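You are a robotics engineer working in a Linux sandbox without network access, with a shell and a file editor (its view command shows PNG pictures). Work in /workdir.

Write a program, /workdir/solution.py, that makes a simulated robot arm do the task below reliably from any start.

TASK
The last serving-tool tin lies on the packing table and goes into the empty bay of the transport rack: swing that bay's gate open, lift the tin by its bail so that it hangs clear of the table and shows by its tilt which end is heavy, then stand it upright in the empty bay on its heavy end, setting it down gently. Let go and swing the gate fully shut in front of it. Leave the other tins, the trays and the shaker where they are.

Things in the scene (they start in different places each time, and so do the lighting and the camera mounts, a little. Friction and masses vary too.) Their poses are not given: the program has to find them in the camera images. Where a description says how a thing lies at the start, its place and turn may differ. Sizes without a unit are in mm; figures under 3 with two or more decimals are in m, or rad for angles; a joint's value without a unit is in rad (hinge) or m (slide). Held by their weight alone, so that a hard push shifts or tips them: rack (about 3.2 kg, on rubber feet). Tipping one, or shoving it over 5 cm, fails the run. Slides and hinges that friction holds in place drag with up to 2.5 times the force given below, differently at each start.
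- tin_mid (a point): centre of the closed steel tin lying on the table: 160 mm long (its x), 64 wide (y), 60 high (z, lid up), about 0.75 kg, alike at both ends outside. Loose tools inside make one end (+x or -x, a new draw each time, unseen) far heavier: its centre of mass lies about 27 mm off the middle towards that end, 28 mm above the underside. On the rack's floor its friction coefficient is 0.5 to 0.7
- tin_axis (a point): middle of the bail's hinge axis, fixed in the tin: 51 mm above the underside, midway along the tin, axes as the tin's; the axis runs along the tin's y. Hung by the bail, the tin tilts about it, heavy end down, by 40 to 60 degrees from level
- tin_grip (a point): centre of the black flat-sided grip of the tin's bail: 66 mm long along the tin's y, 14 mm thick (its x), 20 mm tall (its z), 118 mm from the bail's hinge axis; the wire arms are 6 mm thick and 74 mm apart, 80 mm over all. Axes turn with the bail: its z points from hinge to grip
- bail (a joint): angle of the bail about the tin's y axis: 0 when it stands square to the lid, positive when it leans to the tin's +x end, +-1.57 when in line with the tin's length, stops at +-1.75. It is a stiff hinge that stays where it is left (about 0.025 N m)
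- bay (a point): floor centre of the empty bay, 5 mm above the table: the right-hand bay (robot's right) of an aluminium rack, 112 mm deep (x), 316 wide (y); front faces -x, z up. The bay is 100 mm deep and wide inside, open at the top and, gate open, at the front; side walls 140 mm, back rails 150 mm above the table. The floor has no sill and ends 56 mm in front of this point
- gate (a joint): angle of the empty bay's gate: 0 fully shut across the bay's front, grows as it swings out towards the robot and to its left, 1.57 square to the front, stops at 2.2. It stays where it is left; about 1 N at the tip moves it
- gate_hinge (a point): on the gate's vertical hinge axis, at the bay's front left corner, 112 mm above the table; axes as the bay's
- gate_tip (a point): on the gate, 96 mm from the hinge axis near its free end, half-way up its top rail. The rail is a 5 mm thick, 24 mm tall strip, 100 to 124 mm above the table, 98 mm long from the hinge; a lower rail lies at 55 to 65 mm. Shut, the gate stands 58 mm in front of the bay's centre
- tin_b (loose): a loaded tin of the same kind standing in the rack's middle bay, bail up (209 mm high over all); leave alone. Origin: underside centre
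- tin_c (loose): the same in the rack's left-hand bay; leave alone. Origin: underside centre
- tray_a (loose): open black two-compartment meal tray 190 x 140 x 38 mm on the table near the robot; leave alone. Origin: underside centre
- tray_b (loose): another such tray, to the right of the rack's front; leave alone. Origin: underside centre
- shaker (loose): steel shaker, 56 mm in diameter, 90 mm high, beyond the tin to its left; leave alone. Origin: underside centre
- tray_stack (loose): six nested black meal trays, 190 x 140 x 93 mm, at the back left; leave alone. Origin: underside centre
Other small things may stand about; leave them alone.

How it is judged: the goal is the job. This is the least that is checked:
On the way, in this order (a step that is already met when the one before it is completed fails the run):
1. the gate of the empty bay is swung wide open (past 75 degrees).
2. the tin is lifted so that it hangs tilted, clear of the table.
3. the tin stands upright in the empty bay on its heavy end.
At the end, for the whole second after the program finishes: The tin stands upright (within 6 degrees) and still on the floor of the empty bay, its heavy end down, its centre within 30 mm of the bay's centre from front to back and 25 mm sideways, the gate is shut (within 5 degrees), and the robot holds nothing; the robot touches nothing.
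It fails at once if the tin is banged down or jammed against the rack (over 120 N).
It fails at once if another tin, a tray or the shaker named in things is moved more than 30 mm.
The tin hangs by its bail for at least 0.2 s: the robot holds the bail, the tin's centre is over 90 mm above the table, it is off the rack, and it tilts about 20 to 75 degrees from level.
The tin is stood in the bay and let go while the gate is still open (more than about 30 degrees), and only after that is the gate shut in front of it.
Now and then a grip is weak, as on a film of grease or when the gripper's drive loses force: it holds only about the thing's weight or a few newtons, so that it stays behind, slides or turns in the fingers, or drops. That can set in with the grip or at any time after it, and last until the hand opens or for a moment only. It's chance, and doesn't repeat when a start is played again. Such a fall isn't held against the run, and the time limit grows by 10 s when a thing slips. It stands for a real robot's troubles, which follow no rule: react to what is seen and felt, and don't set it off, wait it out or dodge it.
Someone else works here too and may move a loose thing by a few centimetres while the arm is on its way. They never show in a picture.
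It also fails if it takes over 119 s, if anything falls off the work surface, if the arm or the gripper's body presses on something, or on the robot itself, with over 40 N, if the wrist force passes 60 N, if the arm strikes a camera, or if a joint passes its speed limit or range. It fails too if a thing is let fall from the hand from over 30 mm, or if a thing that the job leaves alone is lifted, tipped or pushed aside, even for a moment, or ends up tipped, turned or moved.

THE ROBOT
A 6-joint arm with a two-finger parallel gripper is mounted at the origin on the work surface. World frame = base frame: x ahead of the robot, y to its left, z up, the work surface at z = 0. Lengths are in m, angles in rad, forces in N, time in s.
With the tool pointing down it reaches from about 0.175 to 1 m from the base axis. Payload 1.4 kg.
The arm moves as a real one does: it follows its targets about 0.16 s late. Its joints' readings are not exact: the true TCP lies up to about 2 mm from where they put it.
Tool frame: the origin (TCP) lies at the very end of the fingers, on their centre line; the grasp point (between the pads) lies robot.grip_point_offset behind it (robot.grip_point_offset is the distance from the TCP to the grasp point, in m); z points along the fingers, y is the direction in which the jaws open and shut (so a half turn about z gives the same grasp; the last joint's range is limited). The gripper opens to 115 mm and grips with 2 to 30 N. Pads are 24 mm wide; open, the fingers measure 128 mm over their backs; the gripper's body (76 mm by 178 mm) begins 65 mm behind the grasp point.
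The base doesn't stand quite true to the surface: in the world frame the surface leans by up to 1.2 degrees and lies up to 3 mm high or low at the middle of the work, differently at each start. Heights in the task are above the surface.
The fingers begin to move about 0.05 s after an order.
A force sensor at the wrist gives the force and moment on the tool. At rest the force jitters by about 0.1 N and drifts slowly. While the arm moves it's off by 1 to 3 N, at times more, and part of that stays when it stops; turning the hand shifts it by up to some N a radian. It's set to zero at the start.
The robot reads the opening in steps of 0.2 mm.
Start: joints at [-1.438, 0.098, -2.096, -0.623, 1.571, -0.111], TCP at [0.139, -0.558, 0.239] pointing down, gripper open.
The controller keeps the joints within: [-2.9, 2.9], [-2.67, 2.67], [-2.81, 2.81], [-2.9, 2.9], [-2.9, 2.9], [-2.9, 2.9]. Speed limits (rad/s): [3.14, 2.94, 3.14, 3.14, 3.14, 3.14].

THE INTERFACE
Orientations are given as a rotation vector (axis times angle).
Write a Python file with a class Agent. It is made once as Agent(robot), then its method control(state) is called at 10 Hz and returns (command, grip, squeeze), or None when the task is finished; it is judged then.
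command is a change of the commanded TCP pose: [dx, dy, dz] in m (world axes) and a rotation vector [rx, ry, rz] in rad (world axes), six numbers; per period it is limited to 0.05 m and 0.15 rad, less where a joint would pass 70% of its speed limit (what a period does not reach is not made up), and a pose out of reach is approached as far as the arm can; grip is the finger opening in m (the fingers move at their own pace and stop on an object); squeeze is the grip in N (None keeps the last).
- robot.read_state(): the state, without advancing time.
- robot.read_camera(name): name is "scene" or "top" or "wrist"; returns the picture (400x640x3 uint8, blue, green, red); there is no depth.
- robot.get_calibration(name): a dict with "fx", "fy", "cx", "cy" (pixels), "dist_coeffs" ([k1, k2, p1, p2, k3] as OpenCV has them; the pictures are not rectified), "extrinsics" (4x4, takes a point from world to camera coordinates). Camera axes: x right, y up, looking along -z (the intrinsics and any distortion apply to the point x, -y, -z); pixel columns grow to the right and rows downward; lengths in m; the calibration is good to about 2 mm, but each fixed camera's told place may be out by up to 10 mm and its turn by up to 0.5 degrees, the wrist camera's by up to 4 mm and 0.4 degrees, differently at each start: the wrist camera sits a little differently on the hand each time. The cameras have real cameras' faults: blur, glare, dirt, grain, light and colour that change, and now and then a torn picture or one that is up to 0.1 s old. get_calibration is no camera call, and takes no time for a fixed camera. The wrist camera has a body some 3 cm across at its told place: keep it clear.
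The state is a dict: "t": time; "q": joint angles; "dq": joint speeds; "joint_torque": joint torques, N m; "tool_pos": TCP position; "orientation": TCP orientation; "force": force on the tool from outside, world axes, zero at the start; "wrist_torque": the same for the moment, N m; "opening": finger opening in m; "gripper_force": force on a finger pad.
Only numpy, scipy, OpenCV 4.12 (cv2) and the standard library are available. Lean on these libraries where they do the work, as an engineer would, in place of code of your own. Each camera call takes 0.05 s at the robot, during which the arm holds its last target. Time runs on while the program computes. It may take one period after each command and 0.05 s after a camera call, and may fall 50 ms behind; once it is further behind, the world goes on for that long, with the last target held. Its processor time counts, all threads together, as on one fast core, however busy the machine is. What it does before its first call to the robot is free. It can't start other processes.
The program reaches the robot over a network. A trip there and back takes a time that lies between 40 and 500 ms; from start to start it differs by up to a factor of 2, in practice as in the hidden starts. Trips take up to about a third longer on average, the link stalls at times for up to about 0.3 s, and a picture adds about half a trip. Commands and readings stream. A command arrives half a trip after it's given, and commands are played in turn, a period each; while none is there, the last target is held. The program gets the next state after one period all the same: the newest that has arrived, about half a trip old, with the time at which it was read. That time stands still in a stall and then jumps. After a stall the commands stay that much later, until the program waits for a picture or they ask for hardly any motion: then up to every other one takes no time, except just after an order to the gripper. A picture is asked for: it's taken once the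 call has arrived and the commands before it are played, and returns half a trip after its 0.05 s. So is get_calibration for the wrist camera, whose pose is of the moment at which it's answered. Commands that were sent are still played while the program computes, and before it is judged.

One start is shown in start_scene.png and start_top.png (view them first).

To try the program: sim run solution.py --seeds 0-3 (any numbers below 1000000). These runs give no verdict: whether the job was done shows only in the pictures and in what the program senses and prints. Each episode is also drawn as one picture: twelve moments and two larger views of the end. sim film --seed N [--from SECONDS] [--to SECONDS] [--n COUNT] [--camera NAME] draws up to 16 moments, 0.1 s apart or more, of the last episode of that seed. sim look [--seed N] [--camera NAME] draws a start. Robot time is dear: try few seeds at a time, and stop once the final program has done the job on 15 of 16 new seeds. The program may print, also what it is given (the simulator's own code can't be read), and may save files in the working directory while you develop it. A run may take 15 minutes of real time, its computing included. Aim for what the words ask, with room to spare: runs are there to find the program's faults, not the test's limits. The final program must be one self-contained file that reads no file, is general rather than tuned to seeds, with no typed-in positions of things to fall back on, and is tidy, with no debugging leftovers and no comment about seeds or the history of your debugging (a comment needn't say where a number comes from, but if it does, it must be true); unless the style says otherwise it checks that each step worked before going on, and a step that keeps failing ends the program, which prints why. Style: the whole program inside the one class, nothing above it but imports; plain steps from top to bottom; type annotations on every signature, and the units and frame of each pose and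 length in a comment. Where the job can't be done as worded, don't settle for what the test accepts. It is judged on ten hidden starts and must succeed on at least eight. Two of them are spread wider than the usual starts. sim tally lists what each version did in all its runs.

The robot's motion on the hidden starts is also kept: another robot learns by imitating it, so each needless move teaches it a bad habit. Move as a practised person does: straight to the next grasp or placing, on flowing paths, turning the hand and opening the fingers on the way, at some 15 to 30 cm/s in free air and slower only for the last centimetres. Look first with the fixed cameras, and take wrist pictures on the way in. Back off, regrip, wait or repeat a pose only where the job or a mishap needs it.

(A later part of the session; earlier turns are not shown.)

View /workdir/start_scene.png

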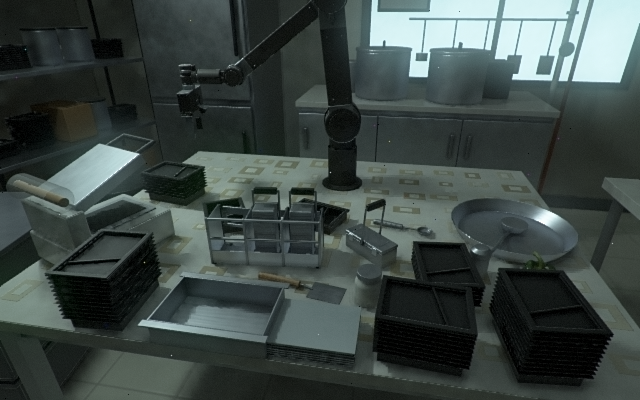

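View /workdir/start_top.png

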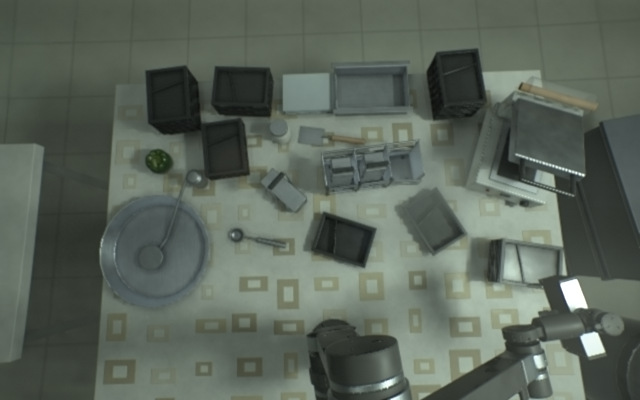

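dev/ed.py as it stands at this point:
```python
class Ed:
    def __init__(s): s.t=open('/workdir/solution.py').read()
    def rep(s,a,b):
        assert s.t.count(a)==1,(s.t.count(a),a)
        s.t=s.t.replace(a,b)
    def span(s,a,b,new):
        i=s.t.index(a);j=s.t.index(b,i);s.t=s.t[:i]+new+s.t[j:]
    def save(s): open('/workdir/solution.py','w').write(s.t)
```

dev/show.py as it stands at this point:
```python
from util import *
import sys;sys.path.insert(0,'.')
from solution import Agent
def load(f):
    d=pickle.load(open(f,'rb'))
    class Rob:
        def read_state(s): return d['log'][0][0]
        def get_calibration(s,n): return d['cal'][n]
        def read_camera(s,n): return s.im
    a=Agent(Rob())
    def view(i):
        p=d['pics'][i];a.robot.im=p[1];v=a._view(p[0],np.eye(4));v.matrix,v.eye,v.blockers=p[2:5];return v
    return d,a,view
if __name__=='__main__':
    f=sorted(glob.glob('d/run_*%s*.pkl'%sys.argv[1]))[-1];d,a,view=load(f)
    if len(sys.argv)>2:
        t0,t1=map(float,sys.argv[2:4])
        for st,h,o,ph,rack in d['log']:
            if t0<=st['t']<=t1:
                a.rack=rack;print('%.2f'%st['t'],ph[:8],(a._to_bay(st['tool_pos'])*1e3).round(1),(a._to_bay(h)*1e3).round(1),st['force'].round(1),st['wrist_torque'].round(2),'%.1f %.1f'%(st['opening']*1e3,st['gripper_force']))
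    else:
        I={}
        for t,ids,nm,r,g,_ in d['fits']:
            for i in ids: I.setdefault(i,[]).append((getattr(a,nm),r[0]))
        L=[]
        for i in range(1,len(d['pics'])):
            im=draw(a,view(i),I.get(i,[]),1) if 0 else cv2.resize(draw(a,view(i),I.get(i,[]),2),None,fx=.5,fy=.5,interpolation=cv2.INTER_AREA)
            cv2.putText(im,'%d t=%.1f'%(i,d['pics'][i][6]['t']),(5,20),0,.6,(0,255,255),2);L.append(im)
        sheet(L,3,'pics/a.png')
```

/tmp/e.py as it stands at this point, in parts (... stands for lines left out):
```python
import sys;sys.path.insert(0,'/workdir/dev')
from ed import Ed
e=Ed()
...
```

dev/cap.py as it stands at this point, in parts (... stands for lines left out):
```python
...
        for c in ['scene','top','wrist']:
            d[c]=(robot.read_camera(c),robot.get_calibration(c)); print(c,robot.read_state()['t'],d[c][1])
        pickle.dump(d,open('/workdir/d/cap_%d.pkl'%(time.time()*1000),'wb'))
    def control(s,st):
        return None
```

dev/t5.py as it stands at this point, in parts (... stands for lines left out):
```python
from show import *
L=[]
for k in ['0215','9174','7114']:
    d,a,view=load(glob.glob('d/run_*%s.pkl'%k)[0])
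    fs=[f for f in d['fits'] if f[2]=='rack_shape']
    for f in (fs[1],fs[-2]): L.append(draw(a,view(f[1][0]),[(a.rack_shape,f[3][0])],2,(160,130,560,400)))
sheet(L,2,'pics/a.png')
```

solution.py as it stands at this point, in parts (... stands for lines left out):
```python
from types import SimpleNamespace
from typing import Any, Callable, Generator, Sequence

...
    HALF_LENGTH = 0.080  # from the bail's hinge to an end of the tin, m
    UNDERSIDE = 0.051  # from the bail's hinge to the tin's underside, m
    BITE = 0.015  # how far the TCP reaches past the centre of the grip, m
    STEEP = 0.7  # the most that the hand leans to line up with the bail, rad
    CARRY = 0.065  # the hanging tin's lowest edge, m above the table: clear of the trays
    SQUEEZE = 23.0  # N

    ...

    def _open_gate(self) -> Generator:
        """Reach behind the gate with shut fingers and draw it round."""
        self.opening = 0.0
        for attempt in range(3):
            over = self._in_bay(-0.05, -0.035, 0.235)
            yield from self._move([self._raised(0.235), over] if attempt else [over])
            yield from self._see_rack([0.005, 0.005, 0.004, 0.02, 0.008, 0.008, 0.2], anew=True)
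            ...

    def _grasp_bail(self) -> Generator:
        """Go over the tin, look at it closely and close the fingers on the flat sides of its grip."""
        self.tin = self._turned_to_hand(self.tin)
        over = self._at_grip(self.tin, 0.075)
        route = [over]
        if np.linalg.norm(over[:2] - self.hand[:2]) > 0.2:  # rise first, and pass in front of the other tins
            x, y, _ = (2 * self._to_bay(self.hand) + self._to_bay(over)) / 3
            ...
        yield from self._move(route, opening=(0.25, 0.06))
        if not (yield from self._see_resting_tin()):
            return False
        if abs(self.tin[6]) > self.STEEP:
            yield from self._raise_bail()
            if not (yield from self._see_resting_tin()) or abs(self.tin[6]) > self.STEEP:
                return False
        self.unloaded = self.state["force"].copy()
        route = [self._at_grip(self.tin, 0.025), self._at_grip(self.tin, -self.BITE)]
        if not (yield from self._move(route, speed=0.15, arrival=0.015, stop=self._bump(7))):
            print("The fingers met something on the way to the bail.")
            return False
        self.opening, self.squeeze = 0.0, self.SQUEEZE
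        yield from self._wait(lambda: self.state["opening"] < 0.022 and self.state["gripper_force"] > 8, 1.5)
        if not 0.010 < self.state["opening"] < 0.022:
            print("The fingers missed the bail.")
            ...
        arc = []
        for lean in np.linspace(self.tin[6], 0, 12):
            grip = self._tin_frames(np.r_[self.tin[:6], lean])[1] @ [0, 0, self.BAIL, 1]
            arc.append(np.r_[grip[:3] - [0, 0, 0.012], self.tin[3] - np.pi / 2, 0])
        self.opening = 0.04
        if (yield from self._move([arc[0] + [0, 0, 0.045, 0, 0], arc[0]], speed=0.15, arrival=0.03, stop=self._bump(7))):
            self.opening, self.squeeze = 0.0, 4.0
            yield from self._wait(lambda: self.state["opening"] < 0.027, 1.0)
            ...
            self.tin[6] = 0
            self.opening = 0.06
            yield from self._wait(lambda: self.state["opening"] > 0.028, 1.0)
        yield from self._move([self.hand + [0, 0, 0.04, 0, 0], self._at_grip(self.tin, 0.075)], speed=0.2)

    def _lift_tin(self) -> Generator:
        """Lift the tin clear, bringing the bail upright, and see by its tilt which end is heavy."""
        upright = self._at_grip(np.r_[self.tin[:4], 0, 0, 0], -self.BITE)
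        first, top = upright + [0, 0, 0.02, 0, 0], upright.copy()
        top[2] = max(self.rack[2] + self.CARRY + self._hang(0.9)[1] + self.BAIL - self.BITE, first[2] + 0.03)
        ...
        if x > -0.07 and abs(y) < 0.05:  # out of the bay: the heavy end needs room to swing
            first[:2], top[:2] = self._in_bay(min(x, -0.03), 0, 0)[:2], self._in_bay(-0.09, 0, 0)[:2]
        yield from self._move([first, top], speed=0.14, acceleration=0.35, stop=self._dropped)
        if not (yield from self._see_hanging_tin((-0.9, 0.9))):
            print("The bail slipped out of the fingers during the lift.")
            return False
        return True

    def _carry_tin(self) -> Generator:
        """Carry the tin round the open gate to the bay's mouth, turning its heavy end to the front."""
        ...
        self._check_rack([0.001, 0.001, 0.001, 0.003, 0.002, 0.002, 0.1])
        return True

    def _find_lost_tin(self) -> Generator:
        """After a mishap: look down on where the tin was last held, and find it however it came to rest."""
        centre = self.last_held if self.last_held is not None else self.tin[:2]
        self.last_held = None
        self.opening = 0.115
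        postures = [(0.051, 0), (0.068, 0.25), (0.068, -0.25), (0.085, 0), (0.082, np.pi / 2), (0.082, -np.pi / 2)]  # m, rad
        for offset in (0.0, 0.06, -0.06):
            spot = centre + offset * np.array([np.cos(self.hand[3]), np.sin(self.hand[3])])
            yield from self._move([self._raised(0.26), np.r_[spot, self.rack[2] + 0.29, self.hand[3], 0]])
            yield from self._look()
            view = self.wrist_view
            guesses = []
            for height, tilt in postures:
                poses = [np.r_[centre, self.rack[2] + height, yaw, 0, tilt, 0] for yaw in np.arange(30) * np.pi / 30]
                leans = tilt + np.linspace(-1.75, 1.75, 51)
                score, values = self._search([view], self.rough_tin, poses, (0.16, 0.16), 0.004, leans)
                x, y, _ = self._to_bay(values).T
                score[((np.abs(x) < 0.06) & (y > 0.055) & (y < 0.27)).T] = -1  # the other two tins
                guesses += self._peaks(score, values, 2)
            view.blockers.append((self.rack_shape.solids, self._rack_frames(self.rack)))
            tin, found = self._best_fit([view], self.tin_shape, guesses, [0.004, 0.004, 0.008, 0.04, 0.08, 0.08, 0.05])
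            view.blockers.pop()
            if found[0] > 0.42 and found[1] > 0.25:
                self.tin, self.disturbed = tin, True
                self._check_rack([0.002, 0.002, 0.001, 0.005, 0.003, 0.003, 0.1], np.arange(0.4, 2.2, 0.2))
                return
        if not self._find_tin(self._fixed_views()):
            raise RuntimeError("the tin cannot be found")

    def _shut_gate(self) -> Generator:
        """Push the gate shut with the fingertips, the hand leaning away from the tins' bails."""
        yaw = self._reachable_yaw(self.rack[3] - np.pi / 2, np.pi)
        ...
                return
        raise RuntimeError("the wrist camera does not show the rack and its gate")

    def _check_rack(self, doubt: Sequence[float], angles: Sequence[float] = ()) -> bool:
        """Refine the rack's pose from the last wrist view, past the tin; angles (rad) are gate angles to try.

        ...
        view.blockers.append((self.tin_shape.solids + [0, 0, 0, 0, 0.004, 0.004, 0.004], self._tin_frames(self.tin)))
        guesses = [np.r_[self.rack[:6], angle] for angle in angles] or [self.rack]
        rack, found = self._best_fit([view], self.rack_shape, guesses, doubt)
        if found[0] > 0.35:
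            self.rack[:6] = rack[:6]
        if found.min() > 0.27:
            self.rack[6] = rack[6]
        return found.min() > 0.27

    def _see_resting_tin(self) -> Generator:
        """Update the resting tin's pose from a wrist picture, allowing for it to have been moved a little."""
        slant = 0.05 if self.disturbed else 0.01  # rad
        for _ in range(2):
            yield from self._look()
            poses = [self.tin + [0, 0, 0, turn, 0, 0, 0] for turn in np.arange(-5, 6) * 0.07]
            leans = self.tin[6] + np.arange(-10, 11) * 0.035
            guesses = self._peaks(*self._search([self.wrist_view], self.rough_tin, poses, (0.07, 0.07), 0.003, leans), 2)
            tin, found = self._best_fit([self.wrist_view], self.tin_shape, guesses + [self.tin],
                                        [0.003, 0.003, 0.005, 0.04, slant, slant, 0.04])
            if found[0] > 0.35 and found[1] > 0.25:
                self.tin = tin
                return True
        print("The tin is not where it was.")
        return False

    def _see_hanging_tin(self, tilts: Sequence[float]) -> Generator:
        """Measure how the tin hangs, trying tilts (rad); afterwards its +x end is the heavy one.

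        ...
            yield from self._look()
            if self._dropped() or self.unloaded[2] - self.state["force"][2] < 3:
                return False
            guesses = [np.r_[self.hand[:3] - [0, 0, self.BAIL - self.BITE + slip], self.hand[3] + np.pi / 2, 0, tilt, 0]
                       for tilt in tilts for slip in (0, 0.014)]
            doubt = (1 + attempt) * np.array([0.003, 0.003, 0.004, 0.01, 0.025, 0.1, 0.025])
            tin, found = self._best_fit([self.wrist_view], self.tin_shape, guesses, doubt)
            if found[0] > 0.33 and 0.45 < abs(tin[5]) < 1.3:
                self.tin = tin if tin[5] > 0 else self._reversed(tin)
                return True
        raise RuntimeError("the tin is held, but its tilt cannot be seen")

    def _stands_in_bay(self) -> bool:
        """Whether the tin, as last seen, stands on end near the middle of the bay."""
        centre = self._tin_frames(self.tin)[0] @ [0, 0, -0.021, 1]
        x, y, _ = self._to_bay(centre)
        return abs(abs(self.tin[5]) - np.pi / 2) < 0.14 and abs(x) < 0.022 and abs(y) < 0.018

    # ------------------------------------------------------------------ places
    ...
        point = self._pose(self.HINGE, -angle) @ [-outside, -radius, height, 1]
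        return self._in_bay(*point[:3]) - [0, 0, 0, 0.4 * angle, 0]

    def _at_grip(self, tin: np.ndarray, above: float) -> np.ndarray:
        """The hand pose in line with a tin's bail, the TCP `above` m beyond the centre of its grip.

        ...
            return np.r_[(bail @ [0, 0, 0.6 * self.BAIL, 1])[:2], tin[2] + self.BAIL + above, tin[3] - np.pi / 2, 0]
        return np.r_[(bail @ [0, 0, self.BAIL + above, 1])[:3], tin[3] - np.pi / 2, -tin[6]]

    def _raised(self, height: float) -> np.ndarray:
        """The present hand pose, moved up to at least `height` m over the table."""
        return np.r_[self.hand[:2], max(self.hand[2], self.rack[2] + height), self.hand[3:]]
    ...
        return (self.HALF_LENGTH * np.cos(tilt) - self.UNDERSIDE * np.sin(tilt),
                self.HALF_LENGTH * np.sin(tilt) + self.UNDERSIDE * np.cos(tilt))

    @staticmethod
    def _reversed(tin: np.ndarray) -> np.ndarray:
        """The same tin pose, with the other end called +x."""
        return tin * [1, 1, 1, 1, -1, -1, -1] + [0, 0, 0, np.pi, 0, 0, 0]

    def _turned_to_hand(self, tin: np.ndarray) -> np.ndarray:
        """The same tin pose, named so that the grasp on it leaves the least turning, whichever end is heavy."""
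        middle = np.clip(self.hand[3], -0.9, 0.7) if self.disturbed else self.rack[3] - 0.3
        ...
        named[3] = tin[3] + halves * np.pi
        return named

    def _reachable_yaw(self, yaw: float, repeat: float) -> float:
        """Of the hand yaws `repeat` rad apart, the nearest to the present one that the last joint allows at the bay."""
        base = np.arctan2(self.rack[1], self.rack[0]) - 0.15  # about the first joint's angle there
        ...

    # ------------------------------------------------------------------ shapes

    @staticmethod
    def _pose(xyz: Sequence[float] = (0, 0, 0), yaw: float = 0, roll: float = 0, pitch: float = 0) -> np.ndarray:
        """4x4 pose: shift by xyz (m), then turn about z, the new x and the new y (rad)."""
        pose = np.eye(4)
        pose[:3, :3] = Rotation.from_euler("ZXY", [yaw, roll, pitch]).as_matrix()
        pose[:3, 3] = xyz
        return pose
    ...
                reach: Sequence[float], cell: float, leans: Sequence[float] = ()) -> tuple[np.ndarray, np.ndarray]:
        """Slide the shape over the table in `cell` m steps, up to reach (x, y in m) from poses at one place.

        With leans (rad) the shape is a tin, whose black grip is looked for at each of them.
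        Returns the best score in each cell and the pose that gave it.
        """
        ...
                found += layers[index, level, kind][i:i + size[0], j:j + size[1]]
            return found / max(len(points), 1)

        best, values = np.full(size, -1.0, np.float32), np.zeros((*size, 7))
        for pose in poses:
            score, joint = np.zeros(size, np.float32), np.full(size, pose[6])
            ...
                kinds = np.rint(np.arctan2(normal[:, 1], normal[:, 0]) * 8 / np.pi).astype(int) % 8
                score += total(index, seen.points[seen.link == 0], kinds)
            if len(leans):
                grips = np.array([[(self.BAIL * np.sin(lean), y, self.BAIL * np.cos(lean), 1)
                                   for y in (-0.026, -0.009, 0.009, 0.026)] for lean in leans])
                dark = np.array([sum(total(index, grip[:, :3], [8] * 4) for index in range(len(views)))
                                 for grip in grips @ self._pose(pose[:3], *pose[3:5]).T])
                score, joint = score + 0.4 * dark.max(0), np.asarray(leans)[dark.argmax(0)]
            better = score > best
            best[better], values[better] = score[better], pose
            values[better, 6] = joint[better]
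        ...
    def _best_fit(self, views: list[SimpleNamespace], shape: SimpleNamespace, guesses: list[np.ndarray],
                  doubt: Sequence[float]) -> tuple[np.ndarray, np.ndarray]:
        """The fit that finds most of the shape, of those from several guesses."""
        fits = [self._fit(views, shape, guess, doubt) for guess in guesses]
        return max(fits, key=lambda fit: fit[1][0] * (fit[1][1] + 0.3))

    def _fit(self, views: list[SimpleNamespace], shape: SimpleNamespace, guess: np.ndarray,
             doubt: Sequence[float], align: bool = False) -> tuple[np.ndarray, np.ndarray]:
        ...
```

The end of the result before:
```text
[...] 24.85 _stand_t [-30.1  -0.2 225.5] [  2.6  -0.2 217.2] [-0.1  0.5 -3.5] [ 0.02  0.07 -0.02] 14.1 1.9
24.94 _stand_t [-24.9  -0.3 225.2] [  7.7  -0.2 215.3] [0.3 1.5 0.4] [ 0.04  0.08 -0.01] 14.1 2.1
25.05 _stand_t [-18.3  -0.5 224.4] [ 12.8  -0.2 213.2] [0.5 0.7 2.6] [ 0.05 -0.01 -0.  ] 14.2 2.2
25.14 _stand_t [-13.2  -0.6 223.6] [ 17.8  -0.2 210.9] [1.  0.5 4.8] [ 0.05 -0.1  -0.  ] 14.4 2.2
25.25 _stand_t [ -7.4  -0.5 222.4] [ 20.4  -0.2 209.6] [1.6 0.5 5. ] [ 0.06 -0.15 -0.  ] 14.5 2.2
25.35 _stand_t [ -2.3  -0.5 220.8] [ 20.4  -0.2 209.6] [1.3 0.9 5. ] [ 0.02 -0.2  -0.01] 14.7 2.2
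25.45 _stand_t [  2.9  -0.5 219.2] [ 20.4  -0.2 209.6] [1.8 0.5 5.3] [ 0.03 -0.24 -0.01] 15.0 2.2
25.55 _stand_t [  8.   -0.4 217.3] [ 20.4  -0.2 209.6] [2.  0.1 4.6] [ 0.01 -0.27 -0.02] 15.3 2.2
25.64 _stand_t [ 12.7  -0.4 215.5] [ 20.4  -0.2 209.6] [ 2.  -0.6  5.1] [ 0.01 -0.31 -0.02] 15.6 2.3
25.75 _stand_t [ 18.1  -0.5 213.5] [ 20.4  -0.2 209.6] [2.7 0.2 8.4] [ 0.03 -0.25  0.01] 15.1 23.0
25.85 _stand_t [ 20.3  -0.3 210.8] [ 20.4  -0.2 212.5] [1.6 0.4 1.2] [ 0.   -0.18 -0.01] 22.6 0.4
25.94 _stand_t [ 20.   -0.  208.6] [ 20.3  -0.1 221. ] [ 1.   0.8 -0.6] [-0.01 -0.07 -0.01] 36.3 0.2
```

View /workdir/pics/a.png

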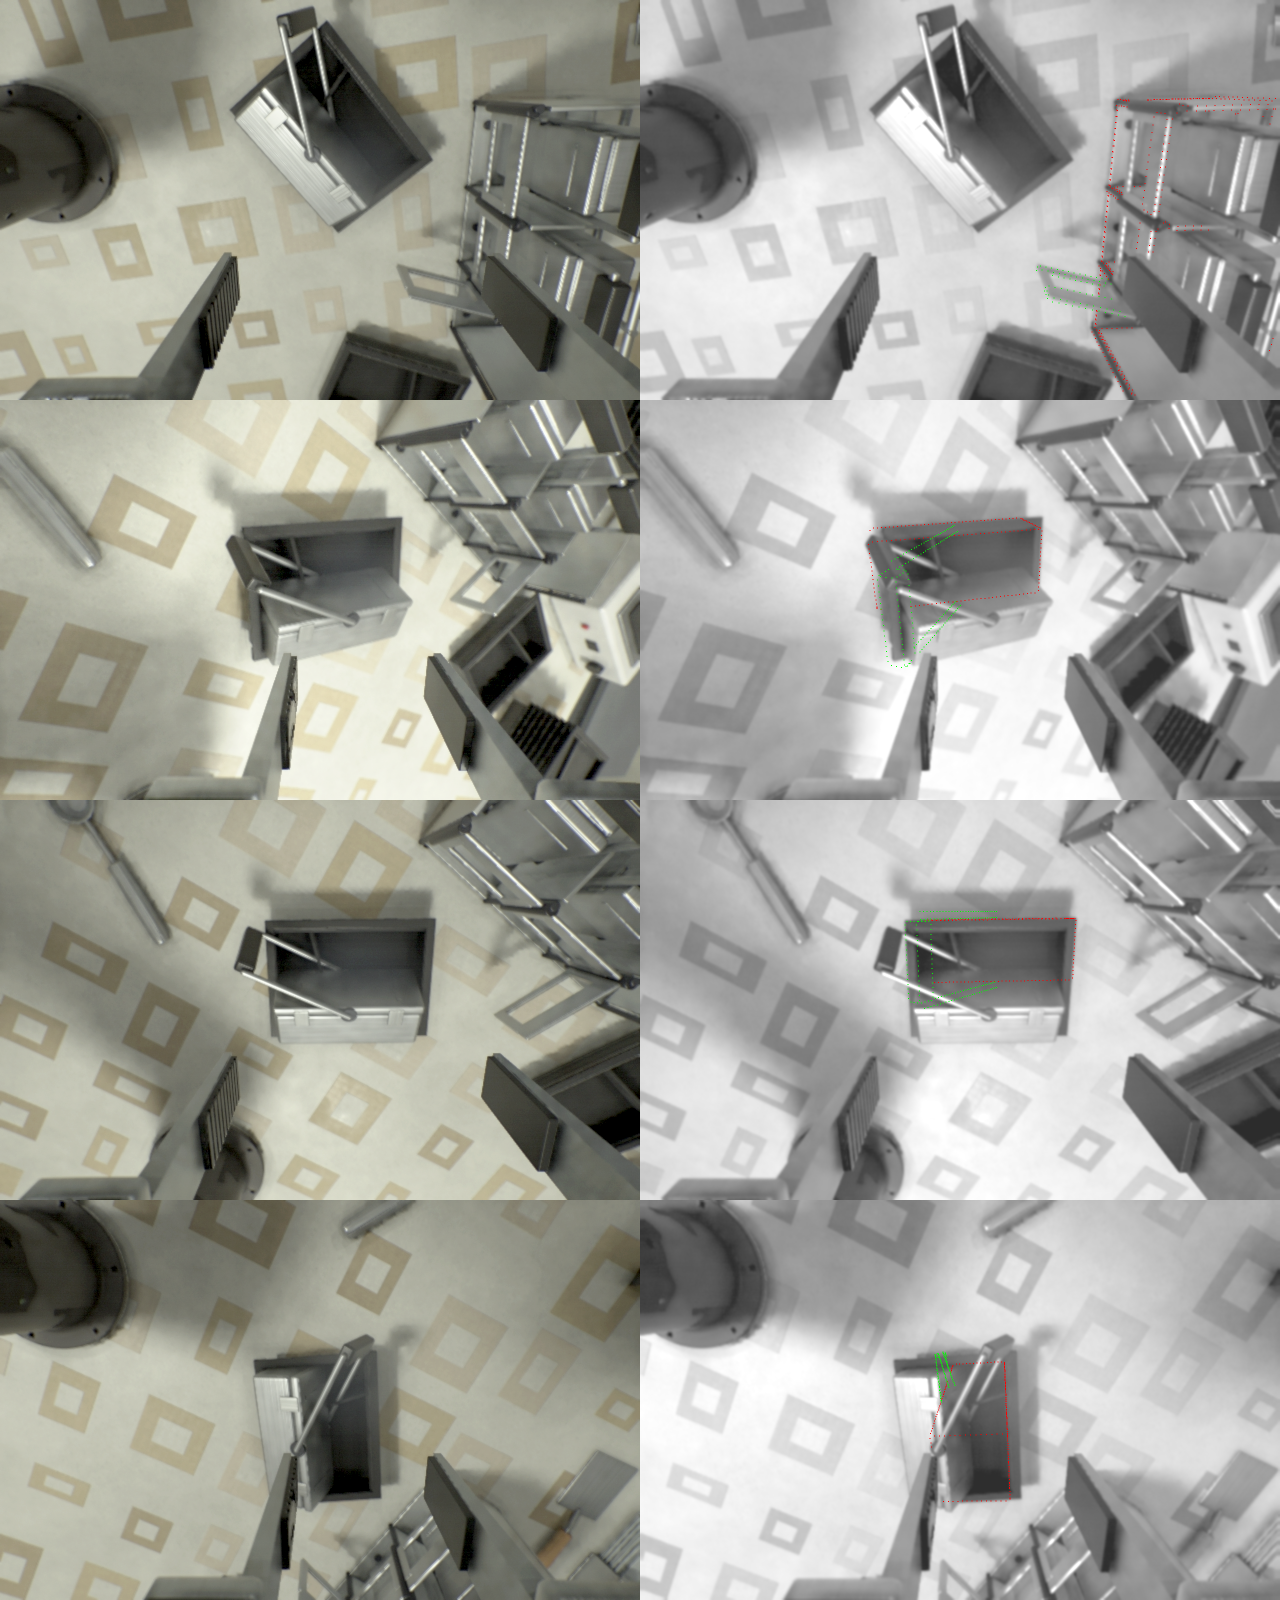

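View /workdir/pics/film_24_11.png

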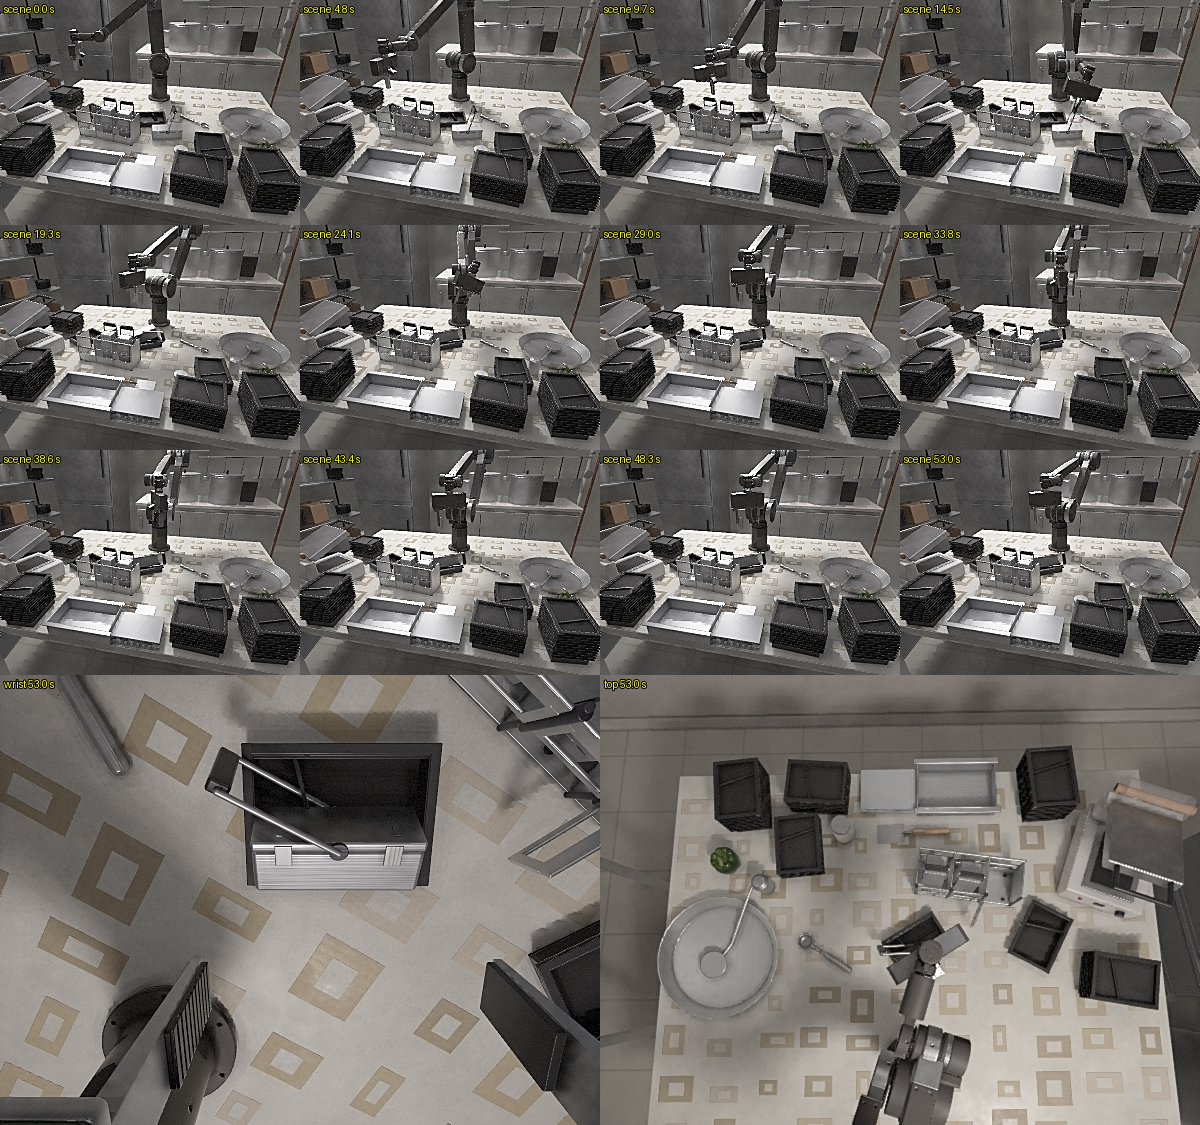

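```bash
cd /workdir; cat > /tmp/e.py <<'E'
import sys;sys.path.insert(0,'/workdir/dev')
from ed import Ed
e=Ed()
e.rep('''        self.tin = self._turned_to_hand(self.tin)
        over = self._at_grip(self.tin, 0.075)
''','''        over = self._over_tin(np.clip(self.hand[3], -0.9, 0.7) if self.disturbed else self.rack[3] - 0.3)
''')
e.span('        if abs(self.tin[6]) > self.STEEP:','        if not (yield from self._move(route, speed=0.15, arr','''        if self._bail_fallen():
            yield from self._raise_bail()
            if not (yield from self._see_resting_tin()) or self._bail_fallen():
                return False
        self.unloaded = self.state["force"].copy()
        route = [self._at_grip(0.025 + 0.03 * abs(np.sin(self.tin[4])), self.hand[3]), self._at_grip(-self.BITE, self.hand[3])]
''')
e.rep('''        self.opening, self.squeeze = 0.0, self.SQUEEZE
        yield from self._wait(lambda: self.state["opening"] < 0.022 and self.state["gripper_force"] > 8, 1.5)''','''        self.opening = 0.0
        self.squeeze = self.SQUEEZE if abs(self.tin[4]) < 0.2 else 9.0  # on its side it must swivel as it rises
        yield from self._wait(lambda: self.state["opening"] < 0.022 and self.state["gripper_force"] > 6, 1.5)''')
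e.rep('''        arc = []
        for lean''','''        yaw, arc = self._nearest(self.tin[3] - np.pi / 2, self.hand[3]), []
        for lean''')
e.rep('[0, 0, 0.012], self.tin[3] - np.pi / 2, 0])','[0, 0, 0.012], yaw, 0])')
e.rep('self._at_grip(self.tin, 0.075)], speed=0.2)','self._over_tin(yaw)], speed=0.2)')
e.span('        upright = self._at_grip(np.r_','        if not (yield from self._see_hanging_tin((-0.9','''        reach = self.BAIL - self.BITE
        upright = np.r_[self.tin[:3] + [0, 0, reach], self.hand[3], 0]
        halfway = (self.hand + upright) / 2
        halfway[:3] = self.tin[:3] + reach * (halfway[:3] - self.tin[:3]) / np.linalg.norm(halfway[:3] - self.tin[:3])
        route = [halfway + [0, 0, 0.01, 0, 0], upright + [0, 0, 0.025, 0, 0], upright]
        route[2][2] = max(self.rack[2] + self.CARRY + self._hang(0.9)[1] + reach, upright[2] + 0.07)
        x, y, _ = self._to_bay(self.tin)
        if x > -0.07 and abs(y) < 0.05:  # out of the bay: the heavy end needs room to swing
            route[1][:2], route[2][:2] = self._in_bay(min(x, -0.03), 0, 0)[:2], self._in_bay(-0.09, 0, 0)[:2]
        yield from self._move(route, speed=0.14, acceleration=0.35, stop=self._dropped)
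''')
e.rep('''during the lift.")
            return False
''','''during the lift.")
            return False
        self.squeeze = self.SQUEEZE
''')
e.span('    def _find_lost_tin','    def _shut_gate','''    def _find_lost_tin(self) -> Generator:
        """After a mishap: look down on where the tin was last held, and find it however it came to rest."""
        centre = self.tin[:2] if self.last_held is None else self.last_held
        self.last_held, self.disturbed, self.opening = None, True, 0.115
        # Hinge height (m), roll and tilt (rad): lying, on end, on its side, each also propped on a tray.
        postures = [(0.052, 0, 0), (0.088, 0, 0)] + [(height, sign * roll, sign * tilt) for sign in (1, -1)
                    for height, roll, tilt in ((0.07, 0, 0.22), (0.066, 0.45, 0), (0.083, 0, np.pi / 2), (0.056, 0.9, 0),
                                               (0.037, np.pi / 2, 0), (0.055, 1.35, 0), (0.073, np.pi / 2, 0))]
        views = []
        for forward, sideways in ((0, 0), (-0.06, 0.05), (-0.03, -0.07)):  # m, along the tool's x and across it
            spot = self._pose((*centre, self.rack[2] + 0.28), self.hand[3]) @ [forward, sideways, 0, 1]
            yield from self._move([self._raised(0.25), np.r_[spot[:3], self.hand[3], 0]])
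            yield from self._look()
            views.append(self.wrist_view)
            poses = [np.r_[centre, self.rack[2] + height, yaw, roll, tilt, 0]
                     for height, roll, tilt in postures for yaw in np.arange(24) * np.pi / 24]
            score, values = self._search(views, self.rough_tin, poses, (0.15, 0.15), 0.005, np.linspace(-1.75, 1.75, 36))
            x, y, _ = self._to_bay(values).T
            score[((np.abs(x) < 0.06) & (y > 0.055) & (y < 0.27)).T] = -1  # the other two tins
            fits = [self._fit_fallen_tin(views, guess, 1) for guess in self._peaks(score, values, 12)]
            fits = [self._fit_fallen_tin(views, tin, 0.6) for tin, _ in sorted(fits, key=self._worth)[-3:]]
            tin, found = max(fits, key=self._worth)
            if found.min() > (0.45, 0.36, 0.3)[len(views) - 1]:
                self.tin = tin
                self._check_rack([0.002, 0.002, 0.001, 0.005, 0.003, 0.003, 0.1], np.arange(0.4, 2.2, 0.2), only_gate=True)
                return
        if not self._find_tin(self._fixed_views()):
            raise RuntimeError("the tin cannot be found")

''')
e.rep('angles: Sequence[float] = ()) -> bool:','angles: Sequence[float] = (), only_gate: bool = False) -> bool:')
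e.rep('''        if found[0] > 0.35:
            self.rack[:6]''','''        if found[0] > 0.35 and not only_gate:
            self.rack[:6]''')
e.span('        slant = 0.05 if','        print("The tin is not where','''        for _ in range(2):
            yield from self._look()
            views = [self.wrist_view]
            poses = [self.tin + [0, 0, 0, turn, 0, 0, 0] for turn in np.arange(-5, 6) * 0.07]
            leans = self.tin[6] - self.tin[5] + np.arange(-10, 11) * 0.035
            guesses = [self.tin, *self._peaks(*self._search(views, self.rough_tin, poses, (0.07, 0.07), 0.003, leans), 2)]
            if self.disturbed:
                tin, found = max((self._fit_fallen_tin(views, guess, 0.5) for guess in guesses), key=self._worth)
            else:
                tin, found = self._best_fit(views, self.tin_shape, guesses, [0.003, 0.003, 0.005, 0.04, 0.01, 0.01, 0.04])
            if found[0] > 0.35 and found[1] > 0.28:
                self.tin = tin
                return True
''')
e.rep('    def _see_hanging_tin','''    def _fit_fallen_tin(self, views: list[SimpleNamespace], guess: np.ndarray, doubt: float) -> tuple[np.ndarray, np.ndarray]:
        """Fit a tin that may lie any way up, by turning the guess about the world's axes; doubt scales the leeway."""
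        body, bail = self._pose(-guess[:3]) @ self._tin_frames(guess)

        def frames(change: np.ndarray) -> np.ndarray:
            """The guess's frames, shifted (m) and turned (rad), with the bail swung further (rad)."""
            return self._pose(guess[:3] + change[:3], *change[3:6]) @ np.array([body, bail @ self._pose(pitch=change[6])])

        shape = SimpleNamespace(edges=self.tin_shape.edges, solids=self.tin_shape.solids, frames=frames)
        change, found = self._fit(views, shape, np.zeros(7), doubt * np.array([0.005, 0.005, 0.009, 0.06, 0.11, 0.11, 0.07]))
        yaw, roll, tilt = Rotation.from_matrix(frames(change)[0, :3, :3]).as_euler("ZXY")
        lean = (tilt + guess[6] - guess[5] + change[6] + np.pi) % (2 * np.pi) - np.pi
        return np.r_[guess[:3] + change[:3], yaw, roll, tilt, lean], found

    def _see_hanging_tin''')
e.span('            guesses = [np.r_[self.hand[:3] - [0, 0, self.BAIL','                self.tin = tin if','''            # A second and third try allow for the grip having slid (m) and swivelled (rad) between the pads.
            slides, rolls = ((0, 0.014), (0,)) if attempt == 0 else ((-0.012, 0, 0.012, 0.024), np.arange(-2, 3) * 0.1)
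            guesses = []
            for tilt, slide, roll in product(tilts, slides, rolls):
                grip = self._pose(self.hand[:3] + [0, 0, self.BITE - slide], self.hand[3] + np.pi / 2, roll)
                guesses.append(np.r_[(grip @ [0, 0, -self.BAIL, 1])[:3], self.hand[3] + np.pi / 2, roll, tilt, 0])
            doubt = (1 + attempt / 2) * np.array([0.003, 0.003, 0.004, 0.01, 0.025, 0.1, 0.025])
            tin, found = self._best_fit([self.wrist_view], self.tin_shape, guesses, doubt)
            if found[0] > (0.42, 0.36, 0.28)[attempt] and 0.45 < abs(tin[5]) < 1.3:
''')
e.rep('from types import','from itertools import product\nfrom types import')
e.rep('''        centre = self._tin_frames(self.tin)[0] @ [0, 0, -0.021, 1]
        x, y, _ = self._to_bay(centre)
        return abs(abs(self.tin[5]) - np.pi / 2) < 0.14 and abs(x) < 0.022 and abs(y) < 0.018''','''        body = self._tin_frames(self.tin)[0]
        x, y, _ = self._to_bay(body @ [0, 0, -0.021, 1])
        return abs(body[2, 0]) > np.cos(0.15) and abs(x) < 0.024 and abs(y) < 0.02

    def _bail_fallen(self) -> bool:
        """Whether the bail has fallen too far over for the hand to line up with it."""
        return abs(self._tin_frames(self.tin)[1, 2, 0]) > np.sin(0.7)''')
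e.rep('    STEEP = 0.7  # the most that the hand leans to line up with the bail, rad\n','')
e.span('    def _at_grip','    def _raised','''    def _at_grip(self, above: float, near: float) -> np.ndarray:
        """The hand pose square to the grip's flat sides, the TCP `above` m short of its centre, the yaw nearest `near`."""
        bail = self._tin_frames(self.tin)[1]
        across = bail[:3, 0]
        yaw = self._nearest(np.arctan2(across[1], across[0]) - np.pi / 2, near)
        lean = np.arctan(across[2] / (across[:2] @ [-np.sin(yaw), np.cos(yaw)]))
        grip = self._pose((bail @ [0, 0, self.BAIL, 1])[:3], yaw, lean)
        return np.r_[(grip @ [0, 0, above, 1])[:3], yaw, lean]

    def _over_tin(self, near: float) -> np.ndarray:
        """The hand pose for the close look on the way to the grip, with the yaw nearest `near` (rad)."""
        if self._bail_fallen():
            spot = self._tin_frames(self.tin)[1] @ [0, 0, 0.6 * self.BAIL, 1]
            return np.r_[spot[:2], self.tin[2] + 0.19, self._nearest(self.tin[3] - np.pi / 2, near), 0]
        return self._at_grip(0.075 + 0.09 * abs(np.sin(self.tin[4])), near)

''')
e.span('    def _turned_to_hand','    def _reachable_yaw','''    @staticmethod
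    def _nearest(yaw: float, near: float) -> float:
        """Of the hand yaws that give the same grasp as `yaw`, the nearest to `near` (rad)."""
        return yaw + np.pi * np.round((near - yaw) / np.pi)

''')
e.rep('''        fits = [self._fit(views, shape, guess, doubt) for guess in guesses]
        return max(fits, key=lambda fit: fit[1][0] * (fit[1][1] + 0.3))
''','''        return max((self._fit(views, shape, guess, doubt) for guess in guesses), key=self._worth)

    @staticmethod
    def _worth(fit: tuple[np.ndarray, np.ndarray]) -> float:
        """A fit's rank, from the shares of the body's and the hinged part's edges that it found."""
        body, hinged = fit[1]
        return (body + 0.05) * (hinged + 0.2)
''')
e.span('                grips = np.array([[(self.BAIL','            better = score','''                axes = self._pose(pose[:3], *pose[3:6])
                dark = np.array([sum(total(index, grip, [8] * 4) for index in range(len(views)))
                                 for grip in grips @ axes[:3, :3].T + pose[:3]])
                score, joint = score + 0.4 * dark.max(0), pose[5] + np.asarray(leans)[dark.argmax(0)]
''')
e.rep('''        best, values = np.full(size, -1.0''','''        grips = np.array([[(self.BAIL * np.sin(lean), y, self.BAIL * np.cos(lean))
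                           for y in (-0.026, -0.009, 0.009, 0.026)] for lean in leans])
        best, values = np.full(size, -1.0''')
e.rep('With leans (rad) the shape is a tin, whose black grip is looked for at each of them.','With leans (rad from square to the lid) the shape is a tin, whose black grip is looked for at each.')
e.save()
E
python3 /tmp/e.py
python3 - <<'E'
p='/workdir/dev/wrap.txt';s=open(p).read()
s=s.replace("    def control(s,st):","""    def _fit_fallen_tin(s,views,g,doubt):
        s.depth+=1; r=super()._fit_fallen_tin(views,g,doubt); s.depth-=1
        if doubt<1: s._rec(views,s.tin_shape,r,[g],doubt)
        return r
    def control(s,st):""")
open(p,'w').write(s)
E
cat > dev/t6.py <<'E'
from show import *
import re,textwrap,inspect
src=inspect.getsource(Agent._find_lost_tin)
post=textwrap.dedent(src[src.index('        postures ='):src.index('        views = []')]);exec(post)
body=textwrap.dedent(src[src.index('            poses = ['):src.index('            if found.min')])
L=[]
for key,sets,c in eval(sys.argv[1]):
  d,self,view=load(glob.glob('d/run_*%s.pkl'%key)[0]);self.rack=d['log'][150][4]
  for ids in sets:
    views=[view(i) for i in ids];centre=np.array(c) if c else d['pics'][ids[0]][6]['tool_pos'][:2];t=time.time()
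    exec(body);print(key,ids,tin,found,'%.1f'%(time.time()-t),[round(self._worth(f),2) for f in fits])
    L.append(cv2.resize(draw(self,views[-1],[(self.tin_shape,tin)],2),None,fx=.5,fy=.5,interpolation=cv2.INTER_AREA))
sheet(L,3,'pics/a.png')
E
python3 dev/t6.py "[('8480',[[7],[10],[11],[12],[10,11],[7,12],[7,10,12]],None),('1053',[[7]],None),('2530',[[6]],None)]"
```

View /workdir/pics/a.png

```text
8480 [7] [ 0.3448 -0.0299  0.0326 -2.7465  1.4332 -1.4463 -0.2154] [0.8201 0.3138] 1.0 [np.float64(0.14), np.float64(0.28), np.float64(0.45)]
8480 [10] [ 0.3464 -0.0295  0.0462  2.0796  1.1138  0.0588  1.0958] [0.5662 0.5498] 1.1 [np.float64(0.17), np.float64(0.22), np.float64(0.46)]
8480 [11] [ 0.3461 -0.032   0.0434  2.0966  1.1065  0.042   0.802 ] [0.6087 0.1729] 1.0 [np.float64(0.21), np.float64(0.25), np.float64(0.16)]
8480 [12] [ 0.3044  0.0197  0.0777  1.6121 -0.142  -1.5635 -3.1136] [0.4405 0.342 ] 1.1 [np.float64(0.15), np.float64(0.24), np.float64(0.27)]
8480 [10, 11] [ 0.3467 -0.0296  0.0467  2.0889  1.1117  0.0474  1.0868] [0.557  0.5345] 2.0 [np.float64(0.18), np.float64(0.22), np.float64(0.45)]
8480 [7, 12] [ 0.349  -0.027   0.0472  2.1605  1.1148 -0.0437  1.0013] [0.4461 0.5137] 2.0 [np.float64(0.18), np.float64(0.3), np.float64(0.35)]
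8480 [7, 10, 12] [ 0.3459 -0.0137  0.0614  2.0363  1.1475  0.0641  1.122 ] [0.2469 0.4395] 3.0 [np.float64(0.17), np.float64(0.17), np.float64(0.19)]
1053 [7] [ 0.3937  0.1033  0.0829  0.1281  0.004  -1.528  -0.2538] [0.3538 0.1413] 1.0 [np.float64(0.14), np.float64(0.13), np.float64(0.06)]
2530 [6] [0.4573 0.1395 0.0995 1.3476 0.03   1.7569 0.4161] [0.4596 0.5758] 1.1 [np.float64(0.25), np.float64(0.4), np.float64(0.03)]
```

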